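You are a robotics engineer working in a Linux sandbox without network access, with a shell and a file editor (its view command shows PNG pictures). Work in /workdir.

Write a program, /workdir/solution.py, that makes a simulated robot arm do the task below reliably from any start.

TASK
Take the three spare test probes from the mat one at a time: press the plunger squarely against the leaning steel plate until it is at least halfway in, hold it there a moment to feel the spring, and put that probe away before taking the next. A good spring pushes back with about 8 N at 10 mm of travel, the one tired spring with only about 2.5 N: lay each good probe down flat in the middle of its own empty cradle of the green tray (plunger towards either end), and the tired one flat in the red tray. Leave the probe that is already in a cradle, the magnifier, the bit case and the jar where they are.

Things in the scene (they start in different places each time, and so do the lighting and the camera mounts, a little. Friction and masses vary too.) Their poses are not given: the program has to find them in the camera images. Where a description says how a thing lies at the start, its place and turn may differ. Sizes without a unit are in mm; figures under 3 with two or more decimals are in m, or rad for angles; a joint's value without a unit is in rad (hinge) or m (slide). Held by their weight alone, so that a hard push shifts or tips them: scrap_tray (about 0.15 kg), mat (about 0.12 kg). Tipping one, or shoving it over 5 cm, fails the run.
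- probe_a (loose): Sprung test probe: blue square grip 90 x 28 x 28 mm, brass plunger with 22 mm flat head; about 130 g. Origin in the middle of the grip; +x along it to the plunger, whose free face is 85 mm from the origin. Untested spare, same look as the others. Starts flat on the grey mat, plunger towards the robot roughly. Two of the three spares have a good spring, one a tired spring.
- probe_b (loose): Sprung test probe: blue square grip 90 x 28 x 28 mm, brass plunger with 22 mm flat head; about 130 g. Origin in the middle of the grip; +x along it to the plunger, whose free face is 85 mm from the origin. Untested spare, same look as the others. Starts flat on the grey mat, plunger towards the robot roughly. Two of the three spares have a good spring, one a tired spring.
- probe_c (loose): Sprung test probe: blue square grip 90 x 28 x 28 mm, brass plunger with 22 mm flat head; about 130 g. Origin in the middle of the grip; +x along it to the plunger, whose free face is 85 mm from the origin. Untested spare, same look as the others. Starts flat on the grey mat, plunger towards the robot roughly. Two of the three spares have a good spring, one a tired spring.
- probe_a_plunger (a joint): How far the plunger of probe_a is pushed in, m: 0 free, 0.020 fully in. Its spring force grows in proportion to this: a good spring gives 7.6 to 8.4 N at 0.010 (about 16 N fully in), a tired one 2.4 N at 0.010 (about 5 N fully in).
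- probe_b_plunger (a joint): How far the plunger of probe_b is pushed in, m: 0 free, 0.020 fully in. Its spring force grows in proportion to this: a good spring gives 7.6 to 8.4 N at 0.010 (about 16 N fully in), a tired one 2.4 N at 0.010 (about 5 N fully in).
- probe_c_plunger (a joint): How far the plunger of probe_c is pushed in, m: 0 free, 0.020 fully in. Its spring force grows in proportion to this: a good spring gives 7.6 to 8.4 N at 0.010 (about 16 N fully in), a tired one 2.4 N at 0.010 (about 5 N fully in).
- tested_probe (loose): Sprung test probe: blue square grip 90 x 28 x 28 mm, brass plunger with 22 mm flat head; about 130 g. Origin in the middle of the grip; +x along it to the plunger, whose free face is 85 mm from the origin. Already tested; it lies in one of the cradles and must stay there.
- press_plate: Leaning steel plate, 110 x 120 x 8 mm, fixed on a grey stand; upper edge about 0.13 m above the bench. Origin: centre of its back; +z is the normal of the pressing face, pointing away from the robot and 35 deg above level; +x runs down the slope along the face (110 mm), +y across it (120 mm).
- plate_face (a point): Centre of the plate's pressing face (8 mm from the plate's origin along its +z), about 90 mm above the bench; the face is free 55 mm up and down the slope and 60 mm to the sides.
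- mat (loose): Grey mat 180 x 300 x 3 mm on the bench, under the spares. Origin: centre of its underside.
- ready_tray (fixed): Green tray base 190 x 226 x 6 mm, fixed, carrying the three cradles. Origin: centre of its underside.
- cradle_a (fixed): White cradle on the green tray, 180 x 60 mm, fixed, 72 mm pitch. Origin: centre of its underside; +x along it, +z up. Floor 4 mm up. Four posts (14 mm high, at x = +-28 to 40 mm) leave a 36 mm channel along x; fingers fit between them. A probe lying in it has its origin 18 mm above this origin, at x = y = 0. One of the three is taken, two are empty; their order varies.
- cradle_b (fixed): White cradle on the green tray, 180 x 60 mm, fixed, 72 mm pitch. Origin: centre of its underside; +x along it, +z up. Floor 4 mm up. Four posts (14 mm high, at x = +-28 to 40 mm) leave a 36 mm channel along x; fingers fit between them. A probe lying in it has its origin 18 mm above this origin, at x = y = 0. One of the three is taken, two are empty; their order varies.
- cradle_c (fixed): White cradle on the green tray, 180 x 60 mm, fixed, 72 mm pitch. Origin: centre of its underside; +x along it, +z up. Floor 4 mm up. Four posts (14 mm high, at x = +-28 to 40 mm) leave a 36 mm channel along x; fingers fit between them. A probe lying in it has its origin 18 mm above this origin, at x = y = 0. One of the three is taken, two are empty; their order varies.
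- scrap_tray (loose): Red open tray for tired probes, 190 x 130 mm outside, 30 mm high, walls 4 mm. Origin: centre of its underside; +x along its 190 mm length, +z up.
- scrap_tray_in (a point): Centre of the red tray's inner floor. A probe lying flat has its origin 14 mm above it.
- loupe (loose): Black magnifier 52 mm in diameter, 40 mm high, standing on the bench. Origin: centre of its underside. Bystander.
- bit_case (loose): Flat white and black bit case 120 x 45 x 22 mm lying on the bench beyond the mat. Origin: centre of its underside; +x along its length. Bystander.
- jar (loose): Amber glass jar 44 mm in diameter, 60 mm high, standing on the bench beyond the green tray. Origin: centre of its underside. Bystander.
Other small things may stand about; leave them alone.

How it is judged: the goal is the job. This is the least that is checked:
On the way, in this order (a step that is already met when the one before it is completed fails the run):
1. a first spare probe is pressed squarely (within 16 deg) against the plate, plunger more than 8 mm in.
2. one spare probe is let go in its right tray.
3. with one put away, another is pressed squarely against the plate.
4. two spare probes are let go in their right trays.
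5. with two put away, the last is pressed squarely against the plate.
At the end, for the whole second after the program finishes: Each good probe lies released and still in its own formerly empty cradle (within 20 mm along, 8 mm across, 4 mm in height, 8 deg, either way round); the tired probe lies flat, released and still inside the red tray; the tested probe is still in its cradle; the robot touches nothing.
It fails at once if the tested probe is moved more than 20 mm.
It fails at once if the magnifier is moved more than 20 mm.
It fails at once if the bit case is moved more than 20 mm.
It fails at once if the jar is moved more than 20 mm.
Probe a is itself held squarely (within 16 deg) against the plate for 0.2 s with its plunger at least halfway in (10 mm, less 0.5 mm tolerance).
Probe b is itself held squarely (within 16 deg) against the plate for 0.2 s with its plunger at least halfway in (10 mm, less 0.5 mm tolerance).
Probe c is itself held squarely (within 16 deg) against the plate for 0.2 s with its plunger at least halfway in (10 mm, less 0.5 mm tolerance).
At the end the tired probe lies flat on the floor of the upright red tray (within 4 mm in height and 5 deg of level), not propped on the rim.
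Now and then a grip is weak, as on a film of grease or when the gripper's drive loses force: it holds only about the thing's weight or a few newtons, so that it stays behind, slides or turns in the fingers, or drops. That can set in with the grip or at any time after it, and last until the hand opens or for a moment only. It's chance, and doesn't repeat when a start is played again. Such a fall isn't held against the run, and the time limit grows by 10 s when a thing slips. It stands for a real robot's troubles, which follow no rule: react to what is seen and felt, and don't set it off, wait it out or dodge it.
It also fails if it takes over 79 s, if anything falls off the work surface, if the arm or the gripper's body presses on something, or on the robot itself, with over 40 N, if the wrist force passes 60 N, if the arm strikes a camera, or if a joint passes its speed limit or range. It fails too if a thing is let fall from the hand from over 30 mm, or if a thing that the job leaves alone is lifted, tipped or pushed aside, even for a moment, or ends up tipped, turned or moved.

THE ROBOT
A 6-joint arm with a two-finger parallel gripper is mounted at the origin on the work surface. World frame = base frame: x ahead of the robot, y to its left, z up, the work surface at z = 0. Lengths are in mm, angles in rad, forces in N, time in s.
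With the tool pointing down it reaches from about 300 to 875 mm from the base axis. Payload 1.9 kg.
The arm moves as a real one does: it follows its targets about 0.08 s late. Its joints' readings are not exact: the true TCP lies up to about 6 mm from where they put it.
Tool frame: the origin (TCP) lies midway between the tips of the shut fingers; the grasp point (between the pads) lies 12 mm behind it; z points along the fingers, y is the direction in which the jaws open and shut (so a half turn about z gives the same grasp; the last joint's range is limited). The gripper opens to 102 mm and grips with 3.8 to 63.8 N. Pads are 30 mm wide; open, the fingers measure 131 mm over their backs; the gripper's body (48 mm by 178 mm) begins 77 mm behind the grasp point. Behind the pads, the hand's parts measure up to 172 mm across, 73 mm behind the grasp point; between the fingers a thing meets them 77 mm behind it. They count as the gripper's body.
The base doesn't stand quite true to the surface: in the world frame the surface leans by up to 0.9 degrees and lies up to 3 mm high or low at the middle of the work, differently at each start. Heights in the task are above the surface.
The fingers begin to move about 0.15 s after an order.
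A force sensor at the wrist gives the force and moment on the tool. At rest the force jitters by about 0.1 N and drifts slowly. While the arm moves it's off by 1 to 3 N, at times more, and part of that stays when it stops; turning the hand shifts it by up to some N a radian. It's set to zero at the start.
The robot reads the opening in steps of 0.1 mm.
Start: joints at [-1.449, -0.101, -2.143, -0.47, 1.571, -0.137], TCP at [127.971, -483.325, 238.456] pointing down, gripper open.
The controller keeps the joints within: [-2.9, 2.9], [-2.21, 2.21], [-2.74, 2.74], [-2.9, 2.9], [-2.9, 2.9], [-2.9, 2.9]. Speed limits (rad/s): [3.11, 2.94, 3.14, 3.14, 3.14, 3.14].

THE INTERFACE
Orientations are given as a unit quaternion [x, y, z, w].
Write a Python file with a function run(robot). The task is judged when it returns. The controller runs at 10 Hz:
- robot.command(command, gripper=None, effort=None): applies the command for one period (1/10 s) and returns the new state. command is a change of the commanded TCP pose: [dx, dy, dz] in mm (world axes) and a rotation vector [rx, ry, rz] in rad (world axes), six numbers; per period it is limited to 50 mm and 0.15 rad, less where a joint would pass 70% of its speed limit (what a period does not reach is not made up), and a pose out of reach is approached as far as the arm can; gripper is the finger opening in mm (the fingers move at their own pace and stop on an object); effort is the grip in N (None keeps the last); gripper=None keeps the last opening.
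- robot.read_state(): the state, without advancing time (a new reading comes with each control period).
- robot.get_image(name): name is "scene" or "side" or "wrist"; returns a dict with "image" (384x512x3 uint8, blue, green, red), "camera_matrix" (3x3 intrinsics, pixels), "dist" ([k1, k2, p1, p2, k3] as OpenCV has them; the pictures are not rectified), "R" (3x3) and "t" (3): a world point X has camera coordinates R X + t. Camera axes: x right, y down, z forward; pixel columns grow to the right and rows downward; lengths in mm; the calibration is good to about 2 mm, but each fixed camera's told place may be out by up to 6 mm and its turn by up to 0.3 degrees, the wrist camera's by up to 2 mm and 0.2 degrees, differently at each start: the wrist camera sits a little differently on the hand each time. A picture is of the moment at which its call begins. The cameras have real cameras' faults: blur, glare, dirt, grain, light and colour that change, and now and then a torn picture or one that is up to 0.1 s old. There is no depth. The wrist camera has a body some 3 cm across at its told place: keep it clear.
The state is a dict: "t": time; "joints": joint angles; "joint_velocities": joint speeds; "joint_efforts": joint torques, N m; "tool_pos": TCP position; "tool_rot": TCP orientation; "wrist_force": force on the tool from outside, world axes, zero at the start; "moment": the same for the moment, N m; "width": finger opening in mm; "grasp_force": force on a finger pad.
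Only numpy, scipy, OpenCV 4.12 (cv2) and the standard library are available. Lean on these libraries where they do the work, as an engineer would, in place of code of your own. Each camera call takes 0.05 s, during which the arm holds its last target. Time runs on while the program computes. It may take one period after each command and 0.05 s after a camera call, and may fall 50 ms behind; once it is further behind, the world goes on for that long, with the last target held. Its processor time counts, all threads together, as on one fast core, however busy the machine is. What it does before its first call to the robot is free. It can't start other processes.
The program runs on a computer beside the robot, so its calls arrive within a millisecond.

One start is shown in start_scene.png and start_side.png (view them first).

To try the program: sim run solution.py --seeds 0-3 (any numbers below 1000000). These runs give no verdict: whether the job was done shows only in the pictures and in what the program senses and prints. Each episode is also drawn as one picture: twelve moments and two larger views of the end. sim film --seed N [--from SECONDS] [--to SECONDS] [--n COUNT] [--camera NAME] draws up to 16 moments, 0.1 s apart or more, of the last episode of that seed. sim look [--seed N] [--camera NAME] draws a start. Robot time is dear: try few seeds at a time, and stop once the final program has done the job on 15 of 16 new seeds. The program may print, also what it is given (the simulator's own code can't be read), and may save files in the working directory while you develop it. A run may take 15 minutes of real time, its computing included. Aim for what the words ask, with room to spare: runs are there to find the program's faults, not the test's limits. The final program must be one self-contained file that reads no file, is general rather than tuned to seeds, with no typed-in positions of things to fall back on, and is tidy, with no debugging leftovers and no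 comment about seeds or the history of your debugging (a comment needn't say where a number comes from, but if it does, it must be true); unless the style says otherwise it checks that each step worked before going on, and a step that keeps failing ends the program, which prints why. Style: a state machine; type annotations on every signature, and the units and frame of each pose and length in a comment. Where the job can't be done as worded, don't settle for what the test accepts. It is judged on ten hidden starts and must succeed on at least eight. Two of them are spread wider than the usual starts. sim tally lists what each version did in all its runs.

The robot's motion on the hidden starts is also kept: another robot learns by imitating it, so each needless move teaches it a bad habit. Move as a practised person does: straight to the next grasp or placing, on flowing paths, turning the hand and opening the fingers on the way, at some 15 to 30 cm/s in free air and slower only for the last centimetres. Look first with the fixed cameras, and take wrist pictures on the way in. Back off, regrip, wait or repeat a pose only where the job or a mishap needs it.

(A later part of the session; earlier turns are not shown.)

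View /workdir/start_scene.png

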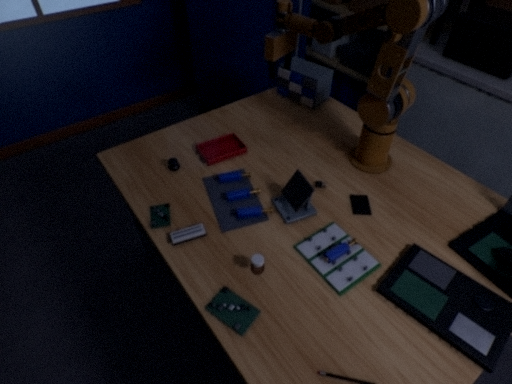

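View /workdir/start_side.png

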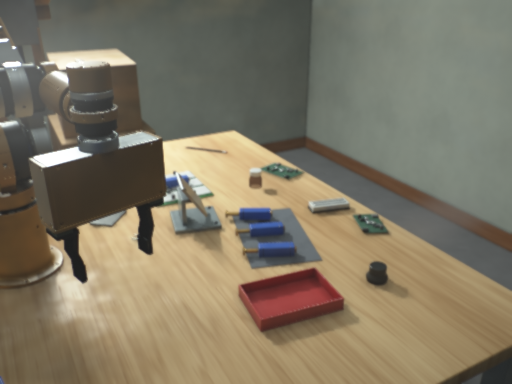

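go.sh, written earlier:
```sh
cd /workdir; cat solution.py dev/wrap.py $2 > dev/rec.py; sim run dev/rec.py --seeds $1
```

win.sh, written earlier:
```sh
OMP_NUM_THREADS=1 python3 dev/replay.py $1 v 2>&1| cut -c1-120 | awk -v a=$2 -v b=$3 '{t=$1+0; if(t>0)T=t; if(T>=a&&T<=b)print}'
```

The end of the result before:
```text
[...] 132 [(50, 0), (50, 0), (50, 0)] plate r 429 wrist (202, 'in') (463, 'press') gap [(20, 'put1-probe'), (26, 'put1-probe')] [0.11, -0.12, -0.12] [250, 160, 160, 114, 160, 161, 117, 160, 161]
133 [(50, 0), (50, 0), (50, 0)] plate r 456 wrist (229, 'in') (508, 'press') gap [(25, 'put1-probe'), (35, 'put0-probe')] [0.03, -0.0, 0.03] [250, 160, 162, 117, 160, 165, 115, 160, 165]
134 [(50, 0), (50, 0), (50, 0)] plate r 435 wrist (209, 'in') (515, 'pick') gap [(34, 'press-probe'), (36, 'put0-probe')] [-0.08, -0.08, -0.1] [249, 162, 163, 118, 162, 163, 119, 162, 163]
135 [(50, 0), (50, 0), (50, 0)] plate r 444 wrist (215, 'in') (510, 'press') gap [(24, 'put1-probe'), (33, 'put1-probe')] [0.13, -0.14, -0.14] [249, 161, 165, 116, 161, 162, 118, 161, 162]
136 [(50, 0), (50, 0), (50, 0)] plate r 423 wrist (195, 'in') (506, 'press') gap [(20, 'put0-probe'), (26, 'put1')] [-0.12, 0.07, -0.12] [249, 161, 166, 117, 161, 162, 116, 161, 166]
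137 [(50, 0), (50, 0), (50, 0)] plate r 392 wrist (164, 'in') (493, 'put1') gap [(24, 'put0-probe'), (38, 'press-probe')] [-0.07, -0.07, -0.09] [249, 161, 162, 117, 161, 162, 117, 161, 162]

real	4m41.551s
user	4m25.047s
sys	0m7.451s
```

```bash
cd /workdir; export OMP_NUM_THREADS=1; cp solution.py dev/v9.py; bash dev/go.sh 423,526,547; grep -v "^_gt\|^Job.grasp_tilt" dev/inj.py > dev/inj_b.py; cp dev/inj.py dev/inj_a.py; echo "CASES=[[(2,'drop',8),(3,'drop',48)]]" >> dev/inj_a.py; echo "CASES=[[(1,'blip',15),(3,'drop',55)]]" >> dev/inj_b.py;  bash dev/go.sh 120 dev/inj_a.py; bash dev/go.sh 506 dev/inj_b.py; python3 dev/ends.py $(ls -t pics/film_*.png | head -5 | tac)
```

View /workdir/pics/ends.png

```text
seed 423: ran (38.85 s, 0.3 s of it while the program computed)
  peaks (forces smoothed over 0.04 s; joint_speed as a share of its limit): {'wrist_N': 13.05, 'joint_speed': 0.38}
  printed:
    9.1 s: 3.5 N at 14.9 mm, a tired spring
    21.0 s: 11.5 N at 14.3 mm, a good spring
    32.9 s: 10.4 N at 13.6 mm, a good spring
    37.5 s: all three probes are tested and put away
    log 45
seed 526: ran (50.03 s, 0.28 s of it while the program computed)
  peaks (forces smoothed over 0.04 s; joint_speed as a share of its limit): {'wrist_N': 13.05, 'joint_speed': 0.43}
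  printed:
    8.3 s, PRESS: the probe slid in the fingers
    19.8 s: 10.9 N at 13.9 mm, a good spring
    32.0 s: 11.9 N at 14.5 mm, a good spring
    43.2 s: 3.3 N at 14.4 mm, a tired spring
    48.7 s: all three probes are tested and put away
    log 46
seed 547: ran (37.34 s, 0.29 s of it while the program computed)
  peaks (forces smoothed over 0.04 s; joint_speed as a share of its limit): {'wrist_N': 13.45, 'joint_speed': 0.44}
  printed:
    8.6 s: 11.8 N at 14.6 mm, a good spring
    19.4 s: 10.6 N at 13.7 mm, a good spring
    30.3 s: 3.6 N at 14.7 mm, a tired spring
    36.0 s: all three probes are tested and put away
    log 44
seed 423 drawn, picture: /workdir/pics/film_195_423.png
seed 526 drawn, picture: /workdir/pics/film_195_526.png
seed 547 drawn, picture: /workdir/pics/film_195_547.png
3 run
seed 120: ran (52.13 s, 0.53 s of it while the program computed)
  peaks (forces smoothed over 0.04 s; joint_speed as a share of its limit): {'wrist_N': 41.02, 'joint_speed': 0.48}
  printed:
    case [(2, 'drop', 8), (3, 'drop', 48)]
    8.7 s: 3.6 N at 15.4 mm, a tired spring
    inject drop 16.23
    17.0 s, PRESS: the probe shifted in the fingers
    17.3 s, SET_DOWN: the probe left the fingers
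    23.3 s: 11.4 N at 14.1 mm, a good spring
    inject drop 24.73
    25.6 s, PUT_AWAY: the probe left the fingers
    28.3 s, PICK: the probe does not sit squarely in the fingers
    34.8 s, PICK: the probe does not sit squarely in the fingers
    46.6 s: 11.3 N at 14.2 mm, a good spring
    50.8 s: all three probes are tested and put away
    log 47
seed 120 drawn, picture: /workdir/pics/film_196_120.png
1 run
seed 506: ran (40.88 s, 0.38 s of it while the program computed)
  peaks (forces smoothed over 0.04 s; joint_speed as a share of its limit): {'wrist_N': 37.67, 'joint_speed': 0.6}
  printed:
    case [(1, 'blip', 15), (3, 'drop', 55)]
    inject blip 6.22
    6.8 s, PRESS: the probe left the fingers
    14.7 s: 10.8 N at 14.0 mm, a good spring
    25.0 s: 3.8 N at 15.7 mm, a tired spring
    inject drop 26.82
    27.6 s, PUT_AWAY: the probe left the fingers
    35.2 s: 11.9 N at 14.6 mm, a good spring
    39.6 s: all three probes are tested and put away
    log 48
seed 506 drawn, picture: /workdir/pics/film_197_506.png
1 run
```

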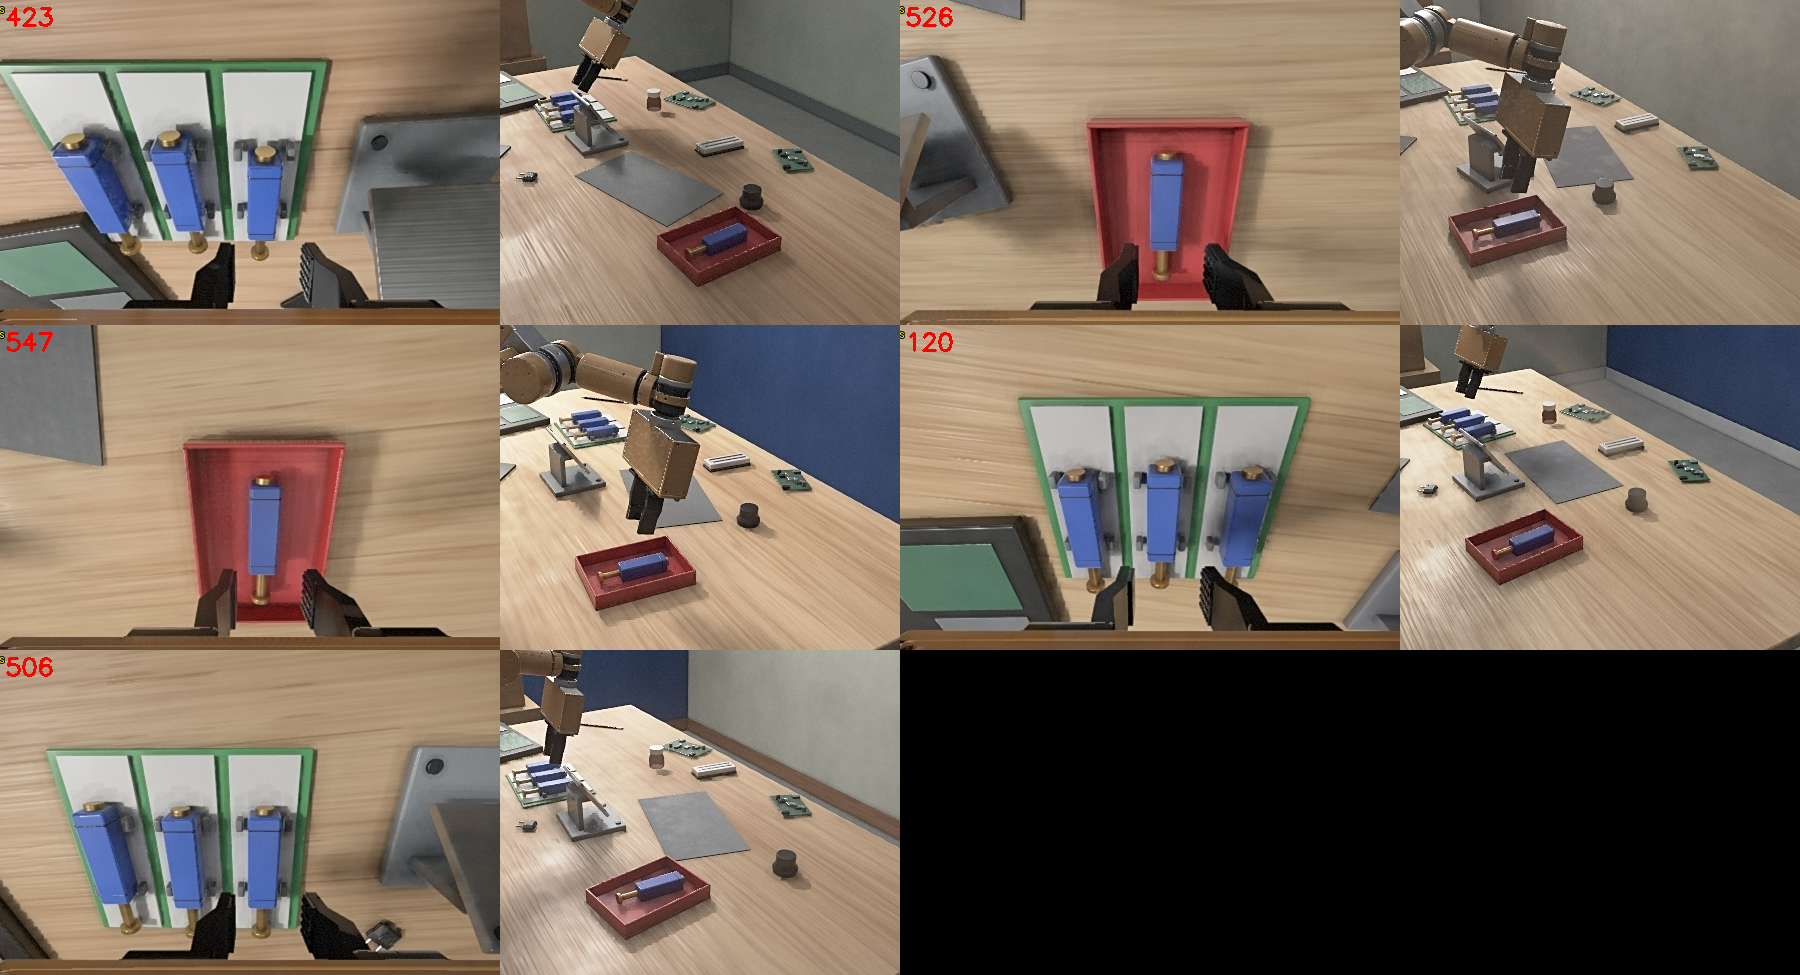

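```bash
cd /workdir; export OMP_NUM_THREADS=1; bash dev/win.sh 46 3.5 9 | grep -v "spring" | head -90; python3 - <<'E'
import pickle,numpy as np
for k in (44,45,46):
    q=np.array([e[1]['joints'] for e in pickle.load(open(f'data/r{k}.pkl','rb')) if e[0]=='c']);print(k,np.abs(q).max(0).round(2))
E
python3 dev/wim.py 46 4 8.5
```

View /workdir/pics/w.png

```text
44 [1.45 0.74 2.67 1.78 1.68 0.75]
45 [1.45 0.85 2.31 1.56 1.74 0.77]
46 [1.45 0.81 2.62 1.63 1.77 0.73]
```

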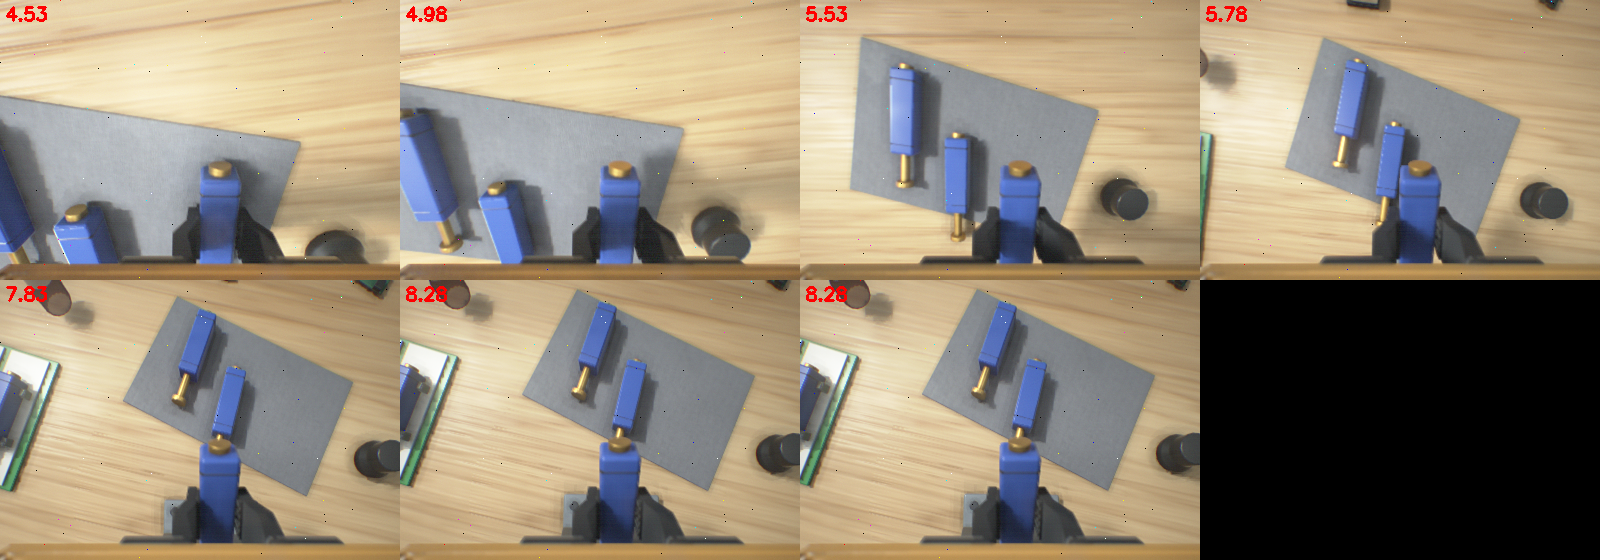

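```bash
cd /workdir; export OMP_NUM_THREADS=1; cat > dev/grip.py <<'E'
import sys,pickle,importlib; sys.path[:0]=['.','dev']
import numpy as np,cv2
np.set_printoptions(precision=1,suppress=True,linewidth=190)
for a in sys.argv[1:]:
    m,k=a.split(':');S=importlib.import_module(m)
    log=pickle.load(open(f'data/r{k}.pkl','rb'))
    class R:
        i=0;t=0
        def nx(s,k):
            e=log[s.i];s.i+=1;assert e[0]==k;return e
        def read_state(s): return s.nx('s')[1]
        def get_image(s,n): return s.nx('i')[2]
        def command(s,c,gripper=None,effort=None): x=s.nx('c')[1];s.t=x['t'];return x
    r=R();j=S.Job(r);cg=j.check_grip;rows=[]
    def c2(h):
        if j.mark is not None:
            seen,sh=S.fit_edges(h,S.Thing(S.PROBE,j.mark.probe,S.spread(4,4,.003,.2)))
            mt=cv2.matchTemplate(j.mark.blueness(h,(33,41)),j.mark.template,cv2.TM_CCOEFF_NORMED);_,l,_,(c,row)=cv2.minMaxLoc(mt)
            ch=(seen.pose-j.mark.probe)*[1,1,1,57,57];rows.append((l,row-12,ch[4]))
            if l<.8 or abs(row-12)>3 or abs(ch[4])>4: print(a,'%.1f'%r.t,'P' if j.pressing else ' ','like %.2f row %d share %.2f'%(l,row-12,sh),ch)
        cg(h)
    j.check_grip=c2
    try: j.run()
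    except Exception as e: print(k,'diverged',r.t,repr(e))
    print(a,len(rows))
E
python3 dev/grip.py v9:46 v9:44 v9:45 v9:47 v9:48 v8:43 v8:41 v6:26 v6:27 v6:28 v6:29 v6:30 v6:31 v8:34 v8:35 v8:36 v8:37 v8:38 v8:39| grep -v " N at\|all three"
```

```text
v9:46 8.3 P like 0.99 row -6 share 0.90 [ 1.2 -0.  -1.9 -0.  -3.2]
v9:46 8.3 P like 0.99 row -6 share 0.90 [ 1.2 -0.  -2.1 -0.  -3.4]
8.3 s, PRESS: the probe slid in the fingers
v9:46 29.2   like 0.99 row -2 share 0.87 [ 2.4  0.  -2.2 -0.   4.8]
v9:46 40
v9:44 33
v9:45 35
47 diverged 5.675 AssertionError()
v9:47 1
6.8 s, PRESS: the probe left the fingers
v9:48 21.5   like 0.97 row 0 share 0.83 [-1.6 -0.4 -0.1  0.  -4.3]
27.6 s, PUT_AWAY: the probe left the fingers
v9:48 33
43 diverged 2.65 AssertionError()
v8:43 0
9.4 s, PRESS: the probe left the fingers
v8:41 27.5 P like 0.98 row -10 share 1.00 [ 5.6 -0.2 -2.   0.  -0.3]
v8:41 27.5 P like 0.99 row -11 share 1.00 [ 6.3 -0.2 -1.9  0.  -0.8]
27.5 s, PRESS: the probe slid in the fingers
41 diverged 46.7333 IndexError('list index out of range')
v8:41 37
v6:26 31
v6:27 31.7   like 0.98 row -1 share 0.68 [ 6.3 -0.2  0.4  0.  12.8]
v6:27 34
v6:28 33
v6:29 30.8 P like 0.99 row -4 share 0.82 [ 1.8  0.2 -0.7  0.  -1.3]
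v6:29 31.3 P like 0.99 row -4 share 0.78 [ 1.8  0.2 -0.7  0.  -1.3]
v6:29 31.5 P like 0.99 row -4 share 0.82 [ 1.7  0.2 -0.6  0.  -1.5]
v6:29 32.2   like 0.99 row -4 share 0.76 [ 1.7  0.2 -0.7  0.  -1.5]
v6:29 32.8   like 0.99 row -4 share 0.86 [ 2.   0.2 -0.6  0.  -0.4]
v6:29 33
v6:30 10.5   like 0.95 row 0 share 0.45 [ 3.3 -0.1 -2.7 -0.   6.8]
v6:30 18.4 P like 0.98 row -1 share 0.86 [-1.1 -0.1 -0.7 -0.  -5.2]
v6:30 18.9 P like 0.98 row -1 share 0.84 [-0.8 -0.  -1.3 -0.  -4.3]
v6:30 19.1 P like 0.98 row -1 share 0.80 [-1.  -0.1 -0.9 -0.  -4.8]
v6:30 19.9   like 0.98 row -1 share 0.82 [-0.9 -0.  -1.2 -0.  -4.5]
v6:30 21.3   like 0.98 row 0 share 0.78 [-1.6 -0.3 -1.9 -0.  -4.7]
v6:30 30
v6:31 22.1   like 0.94 row 0 share 0.90 [ 1.7 -0.2 -2.6 -0.   4.7]
v6:31 33.0   like 0.96 row 0 share 0.71 [ 2.2  0.1 -1.9 -0.   5.5]
v6:31 32
v8:34 32
35 diverged 19.425 AssertionError()
v8:35 15
v8:36 30.1   like 0.94 row 0 share 0.65 [ 1.7  0.1 -2.  -0.   4.7]
v8:36 28
v8:37 20.6 P like 0.99 row -1 share 0.90 [-1.5 -0.4 -2.1 -0.  -4.3]
v8:37 21.1 P like 0.99 row -1 share 0.88 [-1.4 -0.4 -2.2 -0.  -4.1]
v8:37 21.3 P like 0.99 row -1 share 0.92 [-1.4 -0.4 -2.2 -0.  -4. ]
v8:37 30
38 diverged 29.6167 AssertionError()
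v8:38 28
v8:39 30
```

```bash
cd /workdir; export OMP_NUM_THREADS=1; python3 - <<'E'
import pickle,numpy as np
np.set_printoptions(precision=1,suppress=True,linewidth=190)
for k,a,b in((46,7.2,8.9),(46,18.3,19.9),(29,29.8,31.8)):
    for e in pickle.load(open(f'data/r{k}.pkl','rb')):
        if e[0]=='c' and a<e[1]['t']<b: x=e[1];print(k,round(x['t'],1),np.array(x['tool_pos']),np.array(x['wrist_force']),'%.1f'%np.linalg.norm(x['wrist_force']),round(x['width'],1),round(x['grasp_force']))
    print()
E
```

```text
46 7.2 [484.4 -69.3 129.6] [ 1.3  0.5 -0.9] 1.7 27.8 45
46 7.3 [482.3 -69.7 128.2] [ 1.3  0.3 -0.9] 1.6 27.8 45
46 7.4 [480.3 -70.1 126.8] [ 1.4  0.6 -1.2] 1.9 27.8 45
46 7.5 [478.3 -70.5 125.3] [ 1.3  0.3 -1.2] 1.8 27.8 45
46 7.6 [476.6 -70.9 124.2] [ 2.6  0.3 -0.1] 2.6 27.8 45
46 7.7 [474.9 -71.3 123.1] [3.9 1.1 0.7] 4.1 27.8 45
46 7.8 [473.  -71.8 121.8] [3.7 0.9 1.7] 4.2 27.8 45
46 8.0 [470.8 -72.2 120.1] [5.4 1.5 2.3] 6.1 27.8 50
46 8.1 [469.1 -72.5 119.2] [7.2 1.  2.1] 7.6 27.8 50
46 8.2 [467.4 -72.9 118. ] [8.4 1.4 3. ] 9.1 27.8 50
46 8.3 [465.9 -73.3 116.9] [9.3 1.9 3.7] 10.2 27.8 50
46 8.5 [465.6 -73.4 116.5] [8.7 2.  4.9] 10.2 27.8 50
46 8.6 [469.2 -72.9 118.3] [6.1 1.9 3. ] 7.0 27.8 50
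46 8.7 [477.4 -71.3 123.4] [ 0.6  0.6 -2. ] 2.1 27.8 50
46 8.8 [490.8 -69.4 131.9] [ 1.4  0.7 -0.8] 1.8 27.8 50

46 18.4 [482.4 -69.6 128.2] [ 0.8  0.4 -1.2] 1.5 27.8 50
46 18.5 [480.3 -70.  126.7] [ 1.4  0.3 -1.2] 1.9 27.8 50
46 18.6 [478.3 -70.4 125.3] [ 1.3  0.5 -0.8] 1.6 27.8 50
46 18.7 [476.4 -70.8 123.9] [ 1.9  0.9 -0.8] 2.2 27.8 50
46 18.8 [474.7 -71.2 122.9] [ 3.   1.1 -0.1] 3.2 27.8 50
46 18.9 [472.9 -71.5 121.7] [4.3 1.3 0.5] 4.6 27.8 50
46 19.0 [471.  -72.  120.3] [5.9 1.8 2.1] 6.5 27.8 50
46 19.1 [469.4 -72.3 119.4] [7.3 1.5 2.2] 7.8 27.8 50
46 19.2 [467.6 -72.7 118.2] [8.7 2.4 3.1] 9.5 27.8 50
46 19.3 [466.1 -73.  117.1] [10.   2.6  4. ] 11.1 27.8 50
46 19.5 [465.1 -73.3 116.4] [10.1  3.1  4.6] 11.5 27.8 50
46 19.6 [465.1 -73.3 116.5] [10.2  3.3  4.4] 11.6 27.8 50
46 19.7 [465.1 -73.3 116.5] [10.1  3.4  4.6] 11.6 27.8 50
46 19.8 [465.1 -73.3 116.5] [10.3  3.4  4.4] 11.7 27.8 50

29 29.8 [578.2  33.  134. ] [-1.2 -3.7 -2. ] 4.4 27.9 40
29 29.9 [576.1  32.8 132.4] [-1.3 -3.7 -2. ] 4.4 27.9 40
29 30.0 [573.9  32.7 130.8] [-1.3 -3.4 -2.2] 4.2 27.9 40
29 30.1 [571.8  32.6 129.3] [-1.3 -3.7 -2. ] 4.4 27.9 40
29 30.2 [569.8  32.5 127.8] [-1.5 -3.7 -2.1] 4.5 27.9 40
29 30.3 [567.7  32.4 126.4] [-1.6 -3.6 -2.2] 4.5 27.9 40
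29 30.4 [565.7  32.3 124.9] [-1.3 -3.4 -2.2] 4.3 27.9 40
29 30.5 [563.9  32.3 123.8] [ 0.3 -3.4 -1.4] 3.7 27.9 40
29 30.6 [562.2  32.2 122.8] [ 1.6 -3.1  0.1] 3.5 27.9 40
29 30.7 [560.1  32.1 121.4] [ 1.5 -3.2  0.5] 3.5 27.8 50
29 30.8 [558.2  32.  120.1] [ 3.9 -3.5  1.3] 5.4 27.8 50
29 31.0 [556.4  31.9 119. ] [ 5.8 -3.7  1.5] 7.0 27.8 50
29 31.1 [554.9  31.9 118.2] [ 6.9 -3.2  2. ] 7.8 27.8 50
29 31.2 [553.5  31.8 117.2] [ 8.3 -3.2  2.6] 9.3 27.8 50
29 31.3 [552.9  31.8 116.9] [ 8.6 -3.2  2.9] 9.6 27.8 50
29 31.4 [552.9  31.8 117. ] [ 8.7 -3.1  2.9] 9.7 27.8 50
29 31.5 [552.9  31.8 117. ] [ 8.7 -3.1  2.9] 9.6 27.8 50
29 31.7 [552.9  31.8 117. ] [ 8.8 -3.2  2.9] 9.8 27.8 50
29 31.8 [553.3  31.8 117. ] [ 6.6 -2.5  4.4] 8.4 27.8 50
```

```bash
cd /workdir; export OMP_NUM_THREADS=1; PYTHONPATH=dev python3 - <<'E'
from ed import Ed
e=Ed()
e.rep("allow for a small shift while carrying, else call it slipped.","allow for a small shift, else call it slipped.")
e.rep("""        small = np.linalg.norm(self.drift[:3]) < 14 and abs(self.drift[4]) < np.radians(17)
        if small and share > 0.7 and not self.pressing:
""","""        slide, turn = (4.5, np.radians(6)) if self.pressing else (14.0, np.radians(17))     # mm, rad
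        if share > 0.7 and np.linalg.norm(self.drift[:3]) < slide and abs(self.drift[4]) < turn:
""")
e.rep("(350, 390), (-25, -15))))","(330, 400), (-30, -15))))")
e.save()
E
awk 'length>110' solution.py; python3 - <<'E'
import ast,re
s=open('/workdir/solution.py').read();t=ast.parse(s)
for n in ast.walk(t):
    if isinstance(n,ast.FunctionDef):
        if n.returns is None or any(a.annotation is None and a.arg!='self' for a in n.args.args): print('untyped',n.name)
names={n.name for n in ast.walk(t) if isinstance(n,(ast.FunctionDef,ast.ClassDef))}|set(re.findall(r'^([A-Z_]+) =',s,re.M))|{a.asname or a.name for n in ast.walk(t) if isinstance(n,(ast.Import,ast.ImportFrom)) for a in n.names}
print([n for n in names if len(re.findall(r'\b'+n+r'\b',s))<2]); print(re.findall(r'.*(?:dbg|seed|debug).*',s))
E
python3 dev/grip.py solution:46 solution:41 2>&1 | head -12; cp solution.py dev/v10.py; sim run solution.py --seeds 600-607; python3 dev/ends.py $(ls -t pics/film_*.png | head -8 | tac)
```

View /workdir/pics/ends.png

```text
['annotations']
[]
solution:46 8.3 P like 0.99 row -6 share 0.90 [ 1.2 -0.  -1.9 -0.  -3.2]
solution:46 8.3 P like 0.99 row -6 share 0.90 [ 1.2 -0.  -2.1 -0.  -3.4]
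8.3 s: allowing for a turn of -3 deg and a slide of 2 mm in the fingers
46 diverged 8.7833 AssertionError()
solution:46 6
9.4 s, PRESS: the probe left the fingers
15.9 s: 3.5 N at 14.9 mm, a tired spring
solution:41 27.5 P like 0.98 row -10 share 1.00 [ 5.6 -0.2 -2.   0.  -0.3]
solution:41 27.5 P like 0.99 row -11 share 1.00 [ 6.3 -0.2 -1.9  0.  -0.8]
27.5 s, PRESS: the probe slid in the fingers
39.9 s: 11.3 N at 14.0 mm, a good spring
41 diverged 45.5833 AssertionError()
seed 600: ran (38.08 s, 0.33 s of it while the program computed)
  peaks (forces smoothed over 0.04 s; joint_speed as a share of its limit): {'wrist_N': 15.34, 'joint_speed': 0.43}
  printed:
    8.5 s: 10.9 N at 13.8 mm, a good spring
    20.4 s: 11.5 N at 14.2 mm, a good spring
    31.5 s: 3.3 N at 14.4 mm, a tired spring
    36.8 s: all three probes are tested and put away
seed 601: ran (38.39 s, 0.29 s of it while the program computed)
  peaks (forces smoothed over 0.04 s; joint_speed as a share of its limit): {'wrist_N': 15.96, 'joint_speed': 0.39}
  printed:
    9.1 s: 11.4 N at 14.1 mm, a good spring
    20.8 s: 11.2 N at 14.1 mm, a good spring
    31.7 s: 3.4 N at 15.0 mm, a tired spring
    37.1 s: all three probes are tested and put away
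seed 602: ran (38.4 s, 0.3 s of it while the program computed)
  peaks (forces smoothed over 0.04 s; joint_speed as a share of its limit): {'wrist_N': 24.36, 'joint_speed': 0.45}
  printed:
    8.9 s: 11.5 N at 14.3 mm, a good spring
    20.6 s: 3.7 N at 15.7 mm, a tired spring
    31.9 s: 11.3 N at 14.2 mm, a good spring
    32.6 s: allowing for a turn of -1 deg and a slide of 7 mm in the fingers
    37.1 s: all three probes are tested and put away
seed 603: ran (36.62 s, 0.32 s of it while the program computed)
  peaks (forces smoothed over 0.04 s; joint_speed as a share of its limit): {'wrist_N': 11.02, 'joint_speed': 0.44}
  printed:
    8.4 s: 3.8 N at 15.2 mm, a tired spring
    19.8 s: 11.2 N at 14.2 mm, a good spring
    30.9 s: 12.0 N at 14.4 mm, a good spring
    35.3 s: all three probes are tested and put away
seed 604: ran (36.7 s, 0.2 s of it while the program computed)
  peaks (forces smoothed over 0.04 s; joint_speed as a share of its limit): {'wrist_N': 18.19, 'joint_speed': 0.39}
  printed:
    8.8 s: 11.2 N at 14.3 mm, a good spring
    19.6 s: 3.2 N at 14.3 mm, a tired spring
    30.9 s: 10.9 N at 13.8 mm, a good spring
    35.4 s: all three probes are tested and put away
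seed 605: ran (38.26 s, 0.26 s of it while the program computed)
  peaks (forces smoothed over 0.04 s; joint_speed as a share of its limit): {'wrist_N': 14.15, 'joint_speed': 0.55}
  printed:
    9.3 s: 3.3 N at 14.2 mm, a tired spring
    21.5 s: 10.9 N at 14.1 mm, a good spring
    32.5 s: 11.5 N at 14.2 mm, a good spring
    37.0 s: all three probes are tested and put away
seed 606: ran (37.9 s, 0.3 s of it while the program computed)
  peaks (forces smoothed over 0.04 s; joint_speed as a share of its limit): {'wrist_N': 13.61, 'joint_speed': 0.46}
  printed:
    8.9 s: 11.4 N at 14.1 mm, a good spring
    19.4 s: 3.6 N at 15.0 mm, a tired spring
    31.8 s: 10.8 N at 13.8 mm, a good spring
    36.6 s: all three probes are tested and put away
seed 607: ran (35.98 s, 0.28 s of it while the program computed)
  peaks (forces smoothed over 0.04 s; joint_speed as a share of its limit): {'wrist_N': 12.81, 'joint_speed': 0.47}
  printed:
    8.4 s: 10.9 N at 13.8 mm, a good spring
    18.9 s: 3.5 N at 14.7 mm, a tired spring
    29.8 s: 11.0 N at 13.9 mm, a good spring
    34.7 s: all three probes are tested and put away
seed 600 drawn, picture: /workdir/pics/film_205_600.png
seed 601 drawn, picture: /workdir/pics/film_205_601.png
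seed 602 drawn, picture: /workdir/pics/film_205_602.png
seed 603 drawn, picture: /workdir/pics/film_205_603.png
seed 604 drawn, picture: /workdir/pics/film_205_604.png
seed 605 drawn, picture: /workdir/pics/film_205_605.png
seed 606 drawn, picture: /workdir/pics/film_205_606.png
seed 607 drawn, picture: /workdir/pics/film_205_607.png
8 run
```

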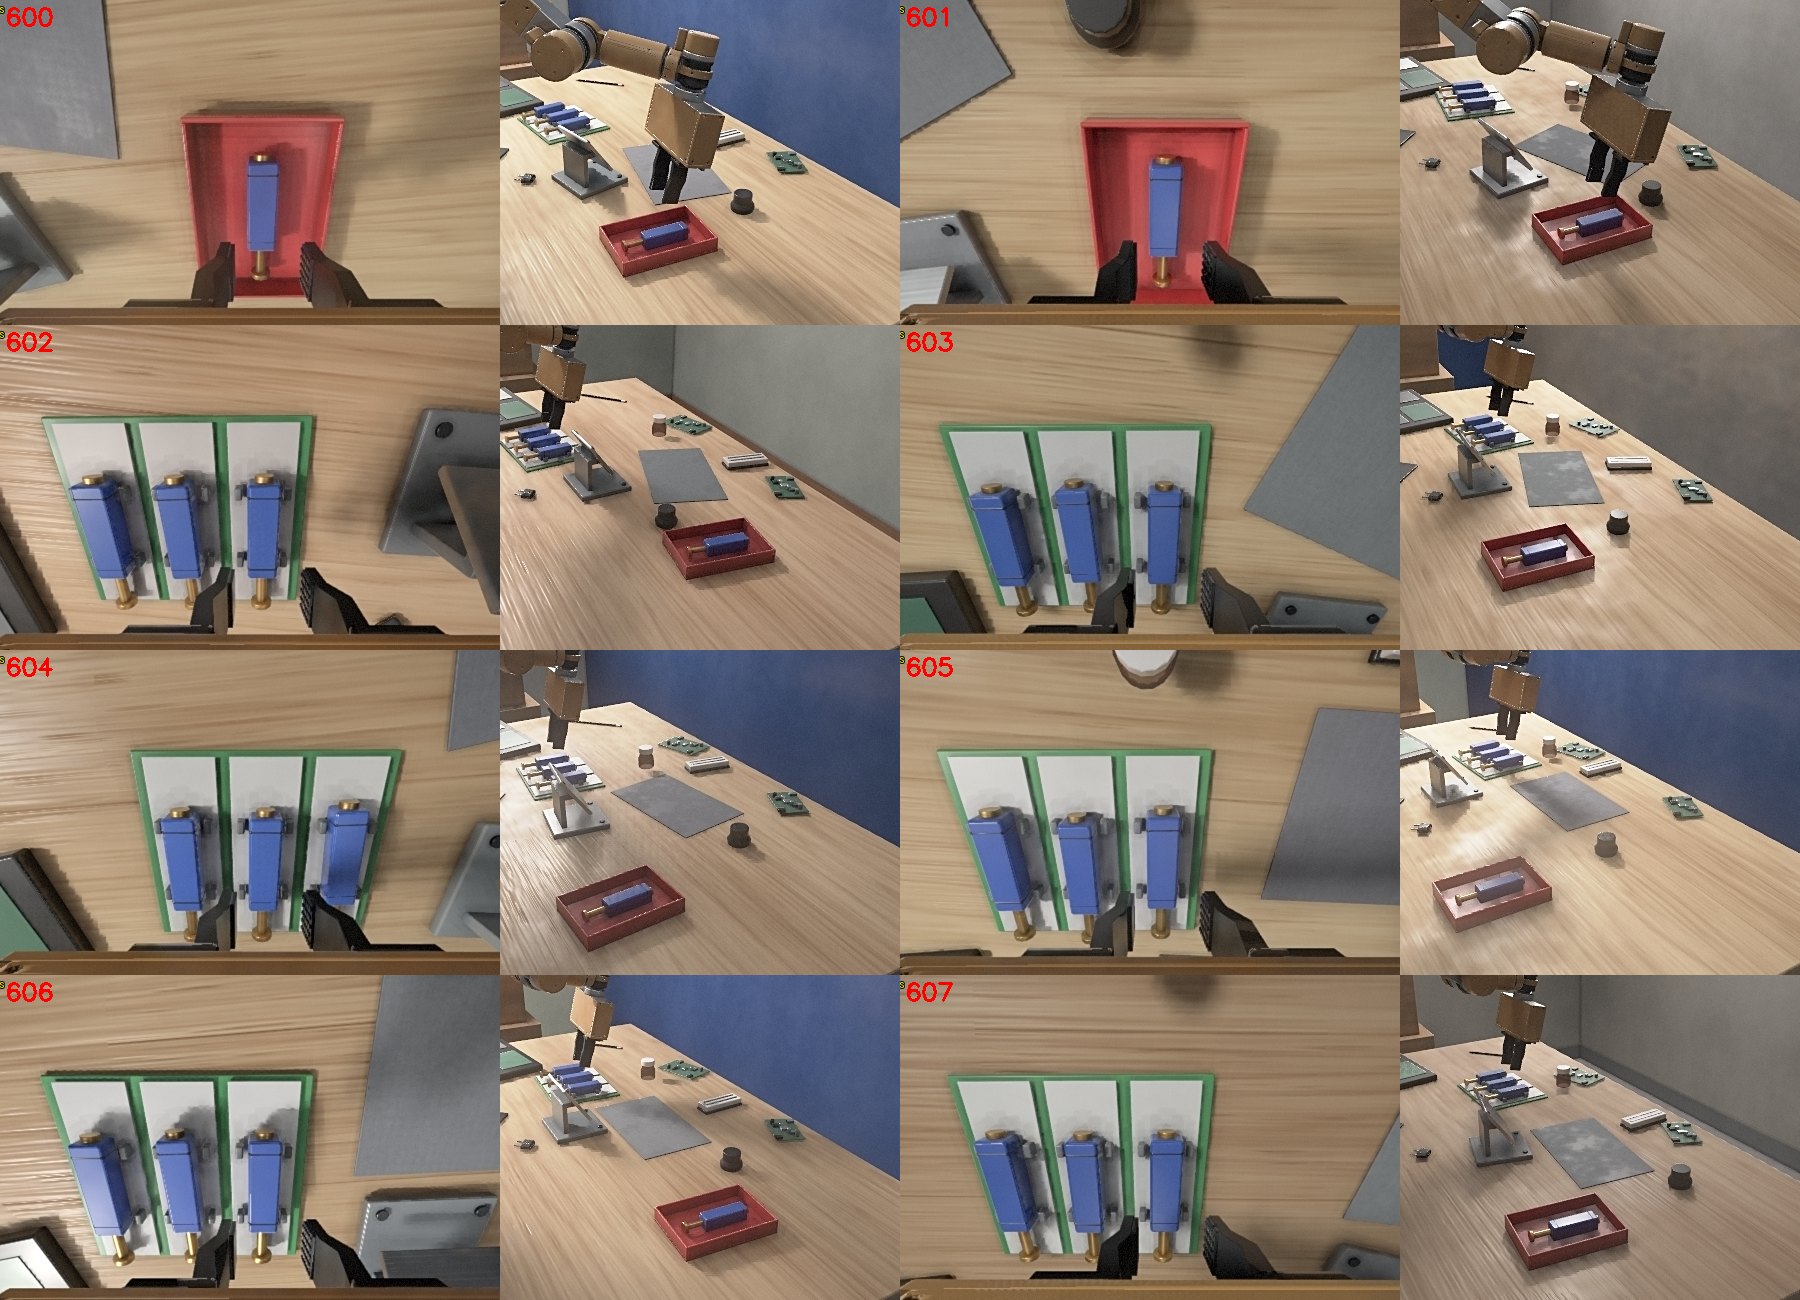

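```bash
cd /workdir; sim run solution.py --seeds 608-615; python3 dev/ends.py $(ls -t pics/film_*.png | head -8 | tac); sim tally | tail -14; cmp solution.py dev/v10.py && echo same
```

View /workdir/pics/ends.png

```text
seed 608: ran (36.22 s, 0.27 s of it while the program computed)
  peaks (forces smoothed over 0.04 s; joint_speed as a share of its limit): {'wrist_N': 12.47, 'joint_speed': 0.43}
  printed:
    8.5 s: 3.7 N at 15.3 mm, a tired spring
    19.8 s: 11.7 N at 14.5 mm, a good spring
    30.6 s: 11.1 N at 14.1 mm, a good spring
    34.9 s: all three probes are tested and put away
seed 609: ran (39.53 s, 0.23 s of it while the program computed)
  peaks (forces smoothed over 0.04 s; joint_speed as a share of its limit): {'wrist_N': 15.44, 'joint_speed': 0.42}
  printed:
    8.8 s: 3.7 N at 15.3 mm, a tired spring
    21.1 s: 11.3 N at 14.0 mm, a good spring
    33.7 s: 11.0 N at 14.1 mm, a good spring
    38.2 s: all three probes are tested and put away
seed 610: ran (36.7 s, 0.25 s of it while the program computed)
  peaks (forces smoothed over 0.04 s; joint_speed as a share of its limit): {'wrist_N': 16.48, 'joint_speed': 0.45}
  printed:
    8.4 s: 10.9 N at 13.9 mm, a good spring
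    19.4 s: 3.5 N at 14.8 mm, a tired spring
    30.4 s: 11.5 N at 14.4 mm, a good spring
    35.4 s: all three probes are tested and put away
seed 611: ran (37.44 s, 0.24 s of it while the program computed)
  peaks (forces smoothed over 0.04 s; joint_speed as a share of its limit): {'wrist_N': 12.93, 'joint_speed': 0.44}
  printed:
    8.9 s: 11.1 N at 14.1 mm, a good spring
    19.5 s: 3.5 N at 14.8 mm, a tired spring
    31.5 s: 11.8 N at 14.5 mm, a good spring
    36.1 s: all three probes are tested and put away
seed 612: ran (36.69 s, 0.34 s of it while the program computed)
  peaks (forces smoothed over 0.04 s; joint_speed as a share of its limit): {'wrist_N': 14.62, 'joint_speed': 0.47}
  printed:
    8.4 s: 3.6 N at 15.2 mm, a tired spring
    20.6 s: 11.6 N at 14.2 mm, a good spring
    31.2 s: 11.0 N at 14.0 mm, a good spring
    35.4 s: all three probes are tested and put away
seed 613: ran (36.16 s, 0.31 s of it while the program computed)
  peaks (forces smoothed over 0.04 s; joint_speed as a share of its limit): {'wrist_N': 22.19, 'joint_speed': 0.45}
  printed:
    8.9 s: 11.8 N at 14.7 mm, a good spring
    19.5 s: 10.8 N at 14.1 mm, a good spring
    29.7 s: 3.2 N at 14.8 mm, a tired spring
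    34.9 s: all three probes are tested and put away
seed 614: ran (37.31 s, 0.31 s of it while the program computed)
  peaks (forces smoothed over 0.04 s; joint_speed as a share of its limit): {'wrist_N': 15.59, 'joint_speed': 0.41}
  printed:
    8.8 s: 11.5 N at 14.2 mm, a good spring
    20.2 s: 10.8 N at 13.9 mm, a good spring
    30.8 s: 3.3 N at 14.4 mm, a tired spring
    36.0 s: all three probes are tested and put away
seed 615: ran (37.21 s, 0.21 s of it while the program computed)
  peaks (forces smoothed over 0.04 s; joint_speed as a share of its limit): {'wrist_N': 13.74, 'joint_speed': 0.46}
  printed:
    8.6 s: 3.4 N at 14.3 mm, a tired spring
    20.1 s: 11.6 N at 14.2 mm, a good spring
    31.2 s: 10.9 N at 14.0 mm, a good spring
    35.9 s: all three probes are tested and put away
seed 608 drawn, picture: /workdir/pics/film_213_608.png
seed 609 drawn, picture: /workdir/pics/film_213_609.png
seed 610 drawn, picture: /workdir/pics/film_213_610.png
seed 611 drawn, picture: /workdir/pics/film_213_611.png
seed 612 drawn, picture: /workdir/pics/film_213_612.png
seed 613 drawn, picture: /workdir/pics/film_213_613.png
seed 614 drawn, picture: /workdir/pics/film_213_614.png
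seed 615 drawn, picture: /workdir/pics/film_213_615.png
8 run
versions 1-5: 148 runs
version 6, dev/rec.py: 4 runs, on seeds 7-10; peak wrist force 17 N, highest fall 80 mm, largest shift of a thing to be left alone 0 mm
version 7, dev/rec.py: 4 runs, on seeds 6-9; peak wrist force 34 N, highest fall 92 mm, largest shift of a thing to be left alone 13 mm
version 8, dev/rec.py: 8 runs, on seeds 200-207; peak wrist force 30 N, highest fall 3 mm, largest shift of a thing to be left alone 0 mm
version 9, dev/rec.py: 4 runs, on seeds 2,201,208-209; peak wrist force 22 N, highest fall 0 mm, largest shift of a thing to be left alone 0 mm
version 10, dev/rec.py: 6 runs, on seeds 7,11,100-101,110,122; peak wrist force 29 N, highest fall 0 mm, largest shift of a thing to be left alone 0 mm
version 11, solution.py: 8 runs, on seeds 300-307; peak wrist force 24 N, highest fall 0 mm, largest shift of a thing to be left alone 0 mm
version 12, dev/rec.py: 6 runs, on seeds 304,413,428,432-433,527; peak wrist force 35 N, highest fall 0 mm, largest shift of a thing to be left alone 0 mm
version 13, dev/rec.py: 4 runs, on seeds 120,423,506,533; peak wrist force 56 N, highest fall 76 mm, largest shift of a thing to be left alone 2 mm
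version 14, dev/rec.py: 3 runs, on seeds 423,526,547; peak wrist force 13 N, highest fall 0 mm, largest shift of a thing to be left alone 0 mm
version 15, dev/rec.py: 1 runs, on seeds 120; peak wrist force 41 N, highest fall 67 mm, largest shift of a thing to be left alone 2 mm
version 16, dev/rec.py: 1 runs, on seeds 506; peak wrist force 38 N, highest fall 65 mm, largest shift of a thing to be left alone 0 mm
version 17, solution.py as it stands: 16 runs, on seeds 600-615; peak wrist force 24 N, highest fall 0 mm, largest shift of a thing to be left alone 0 mm
same
```

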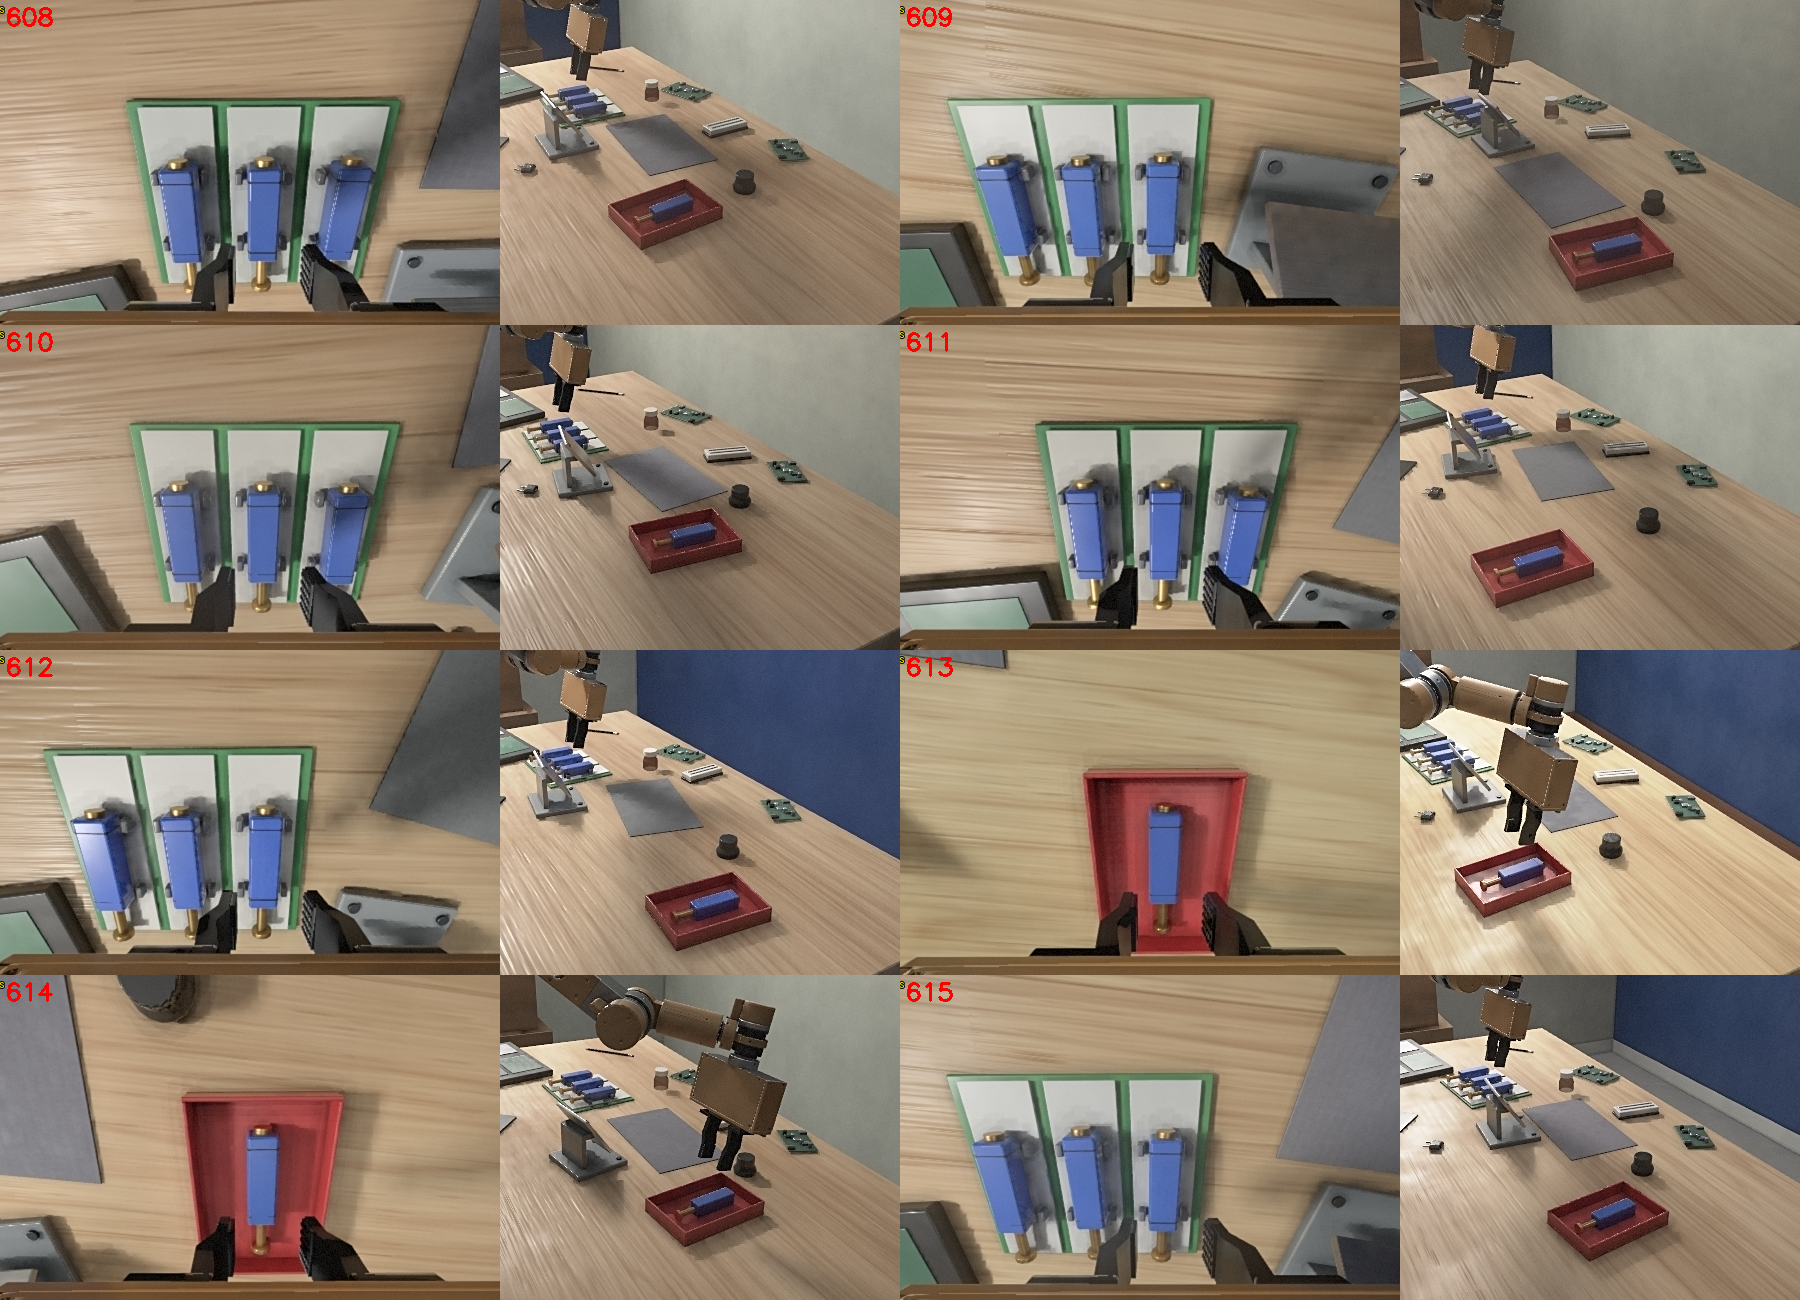

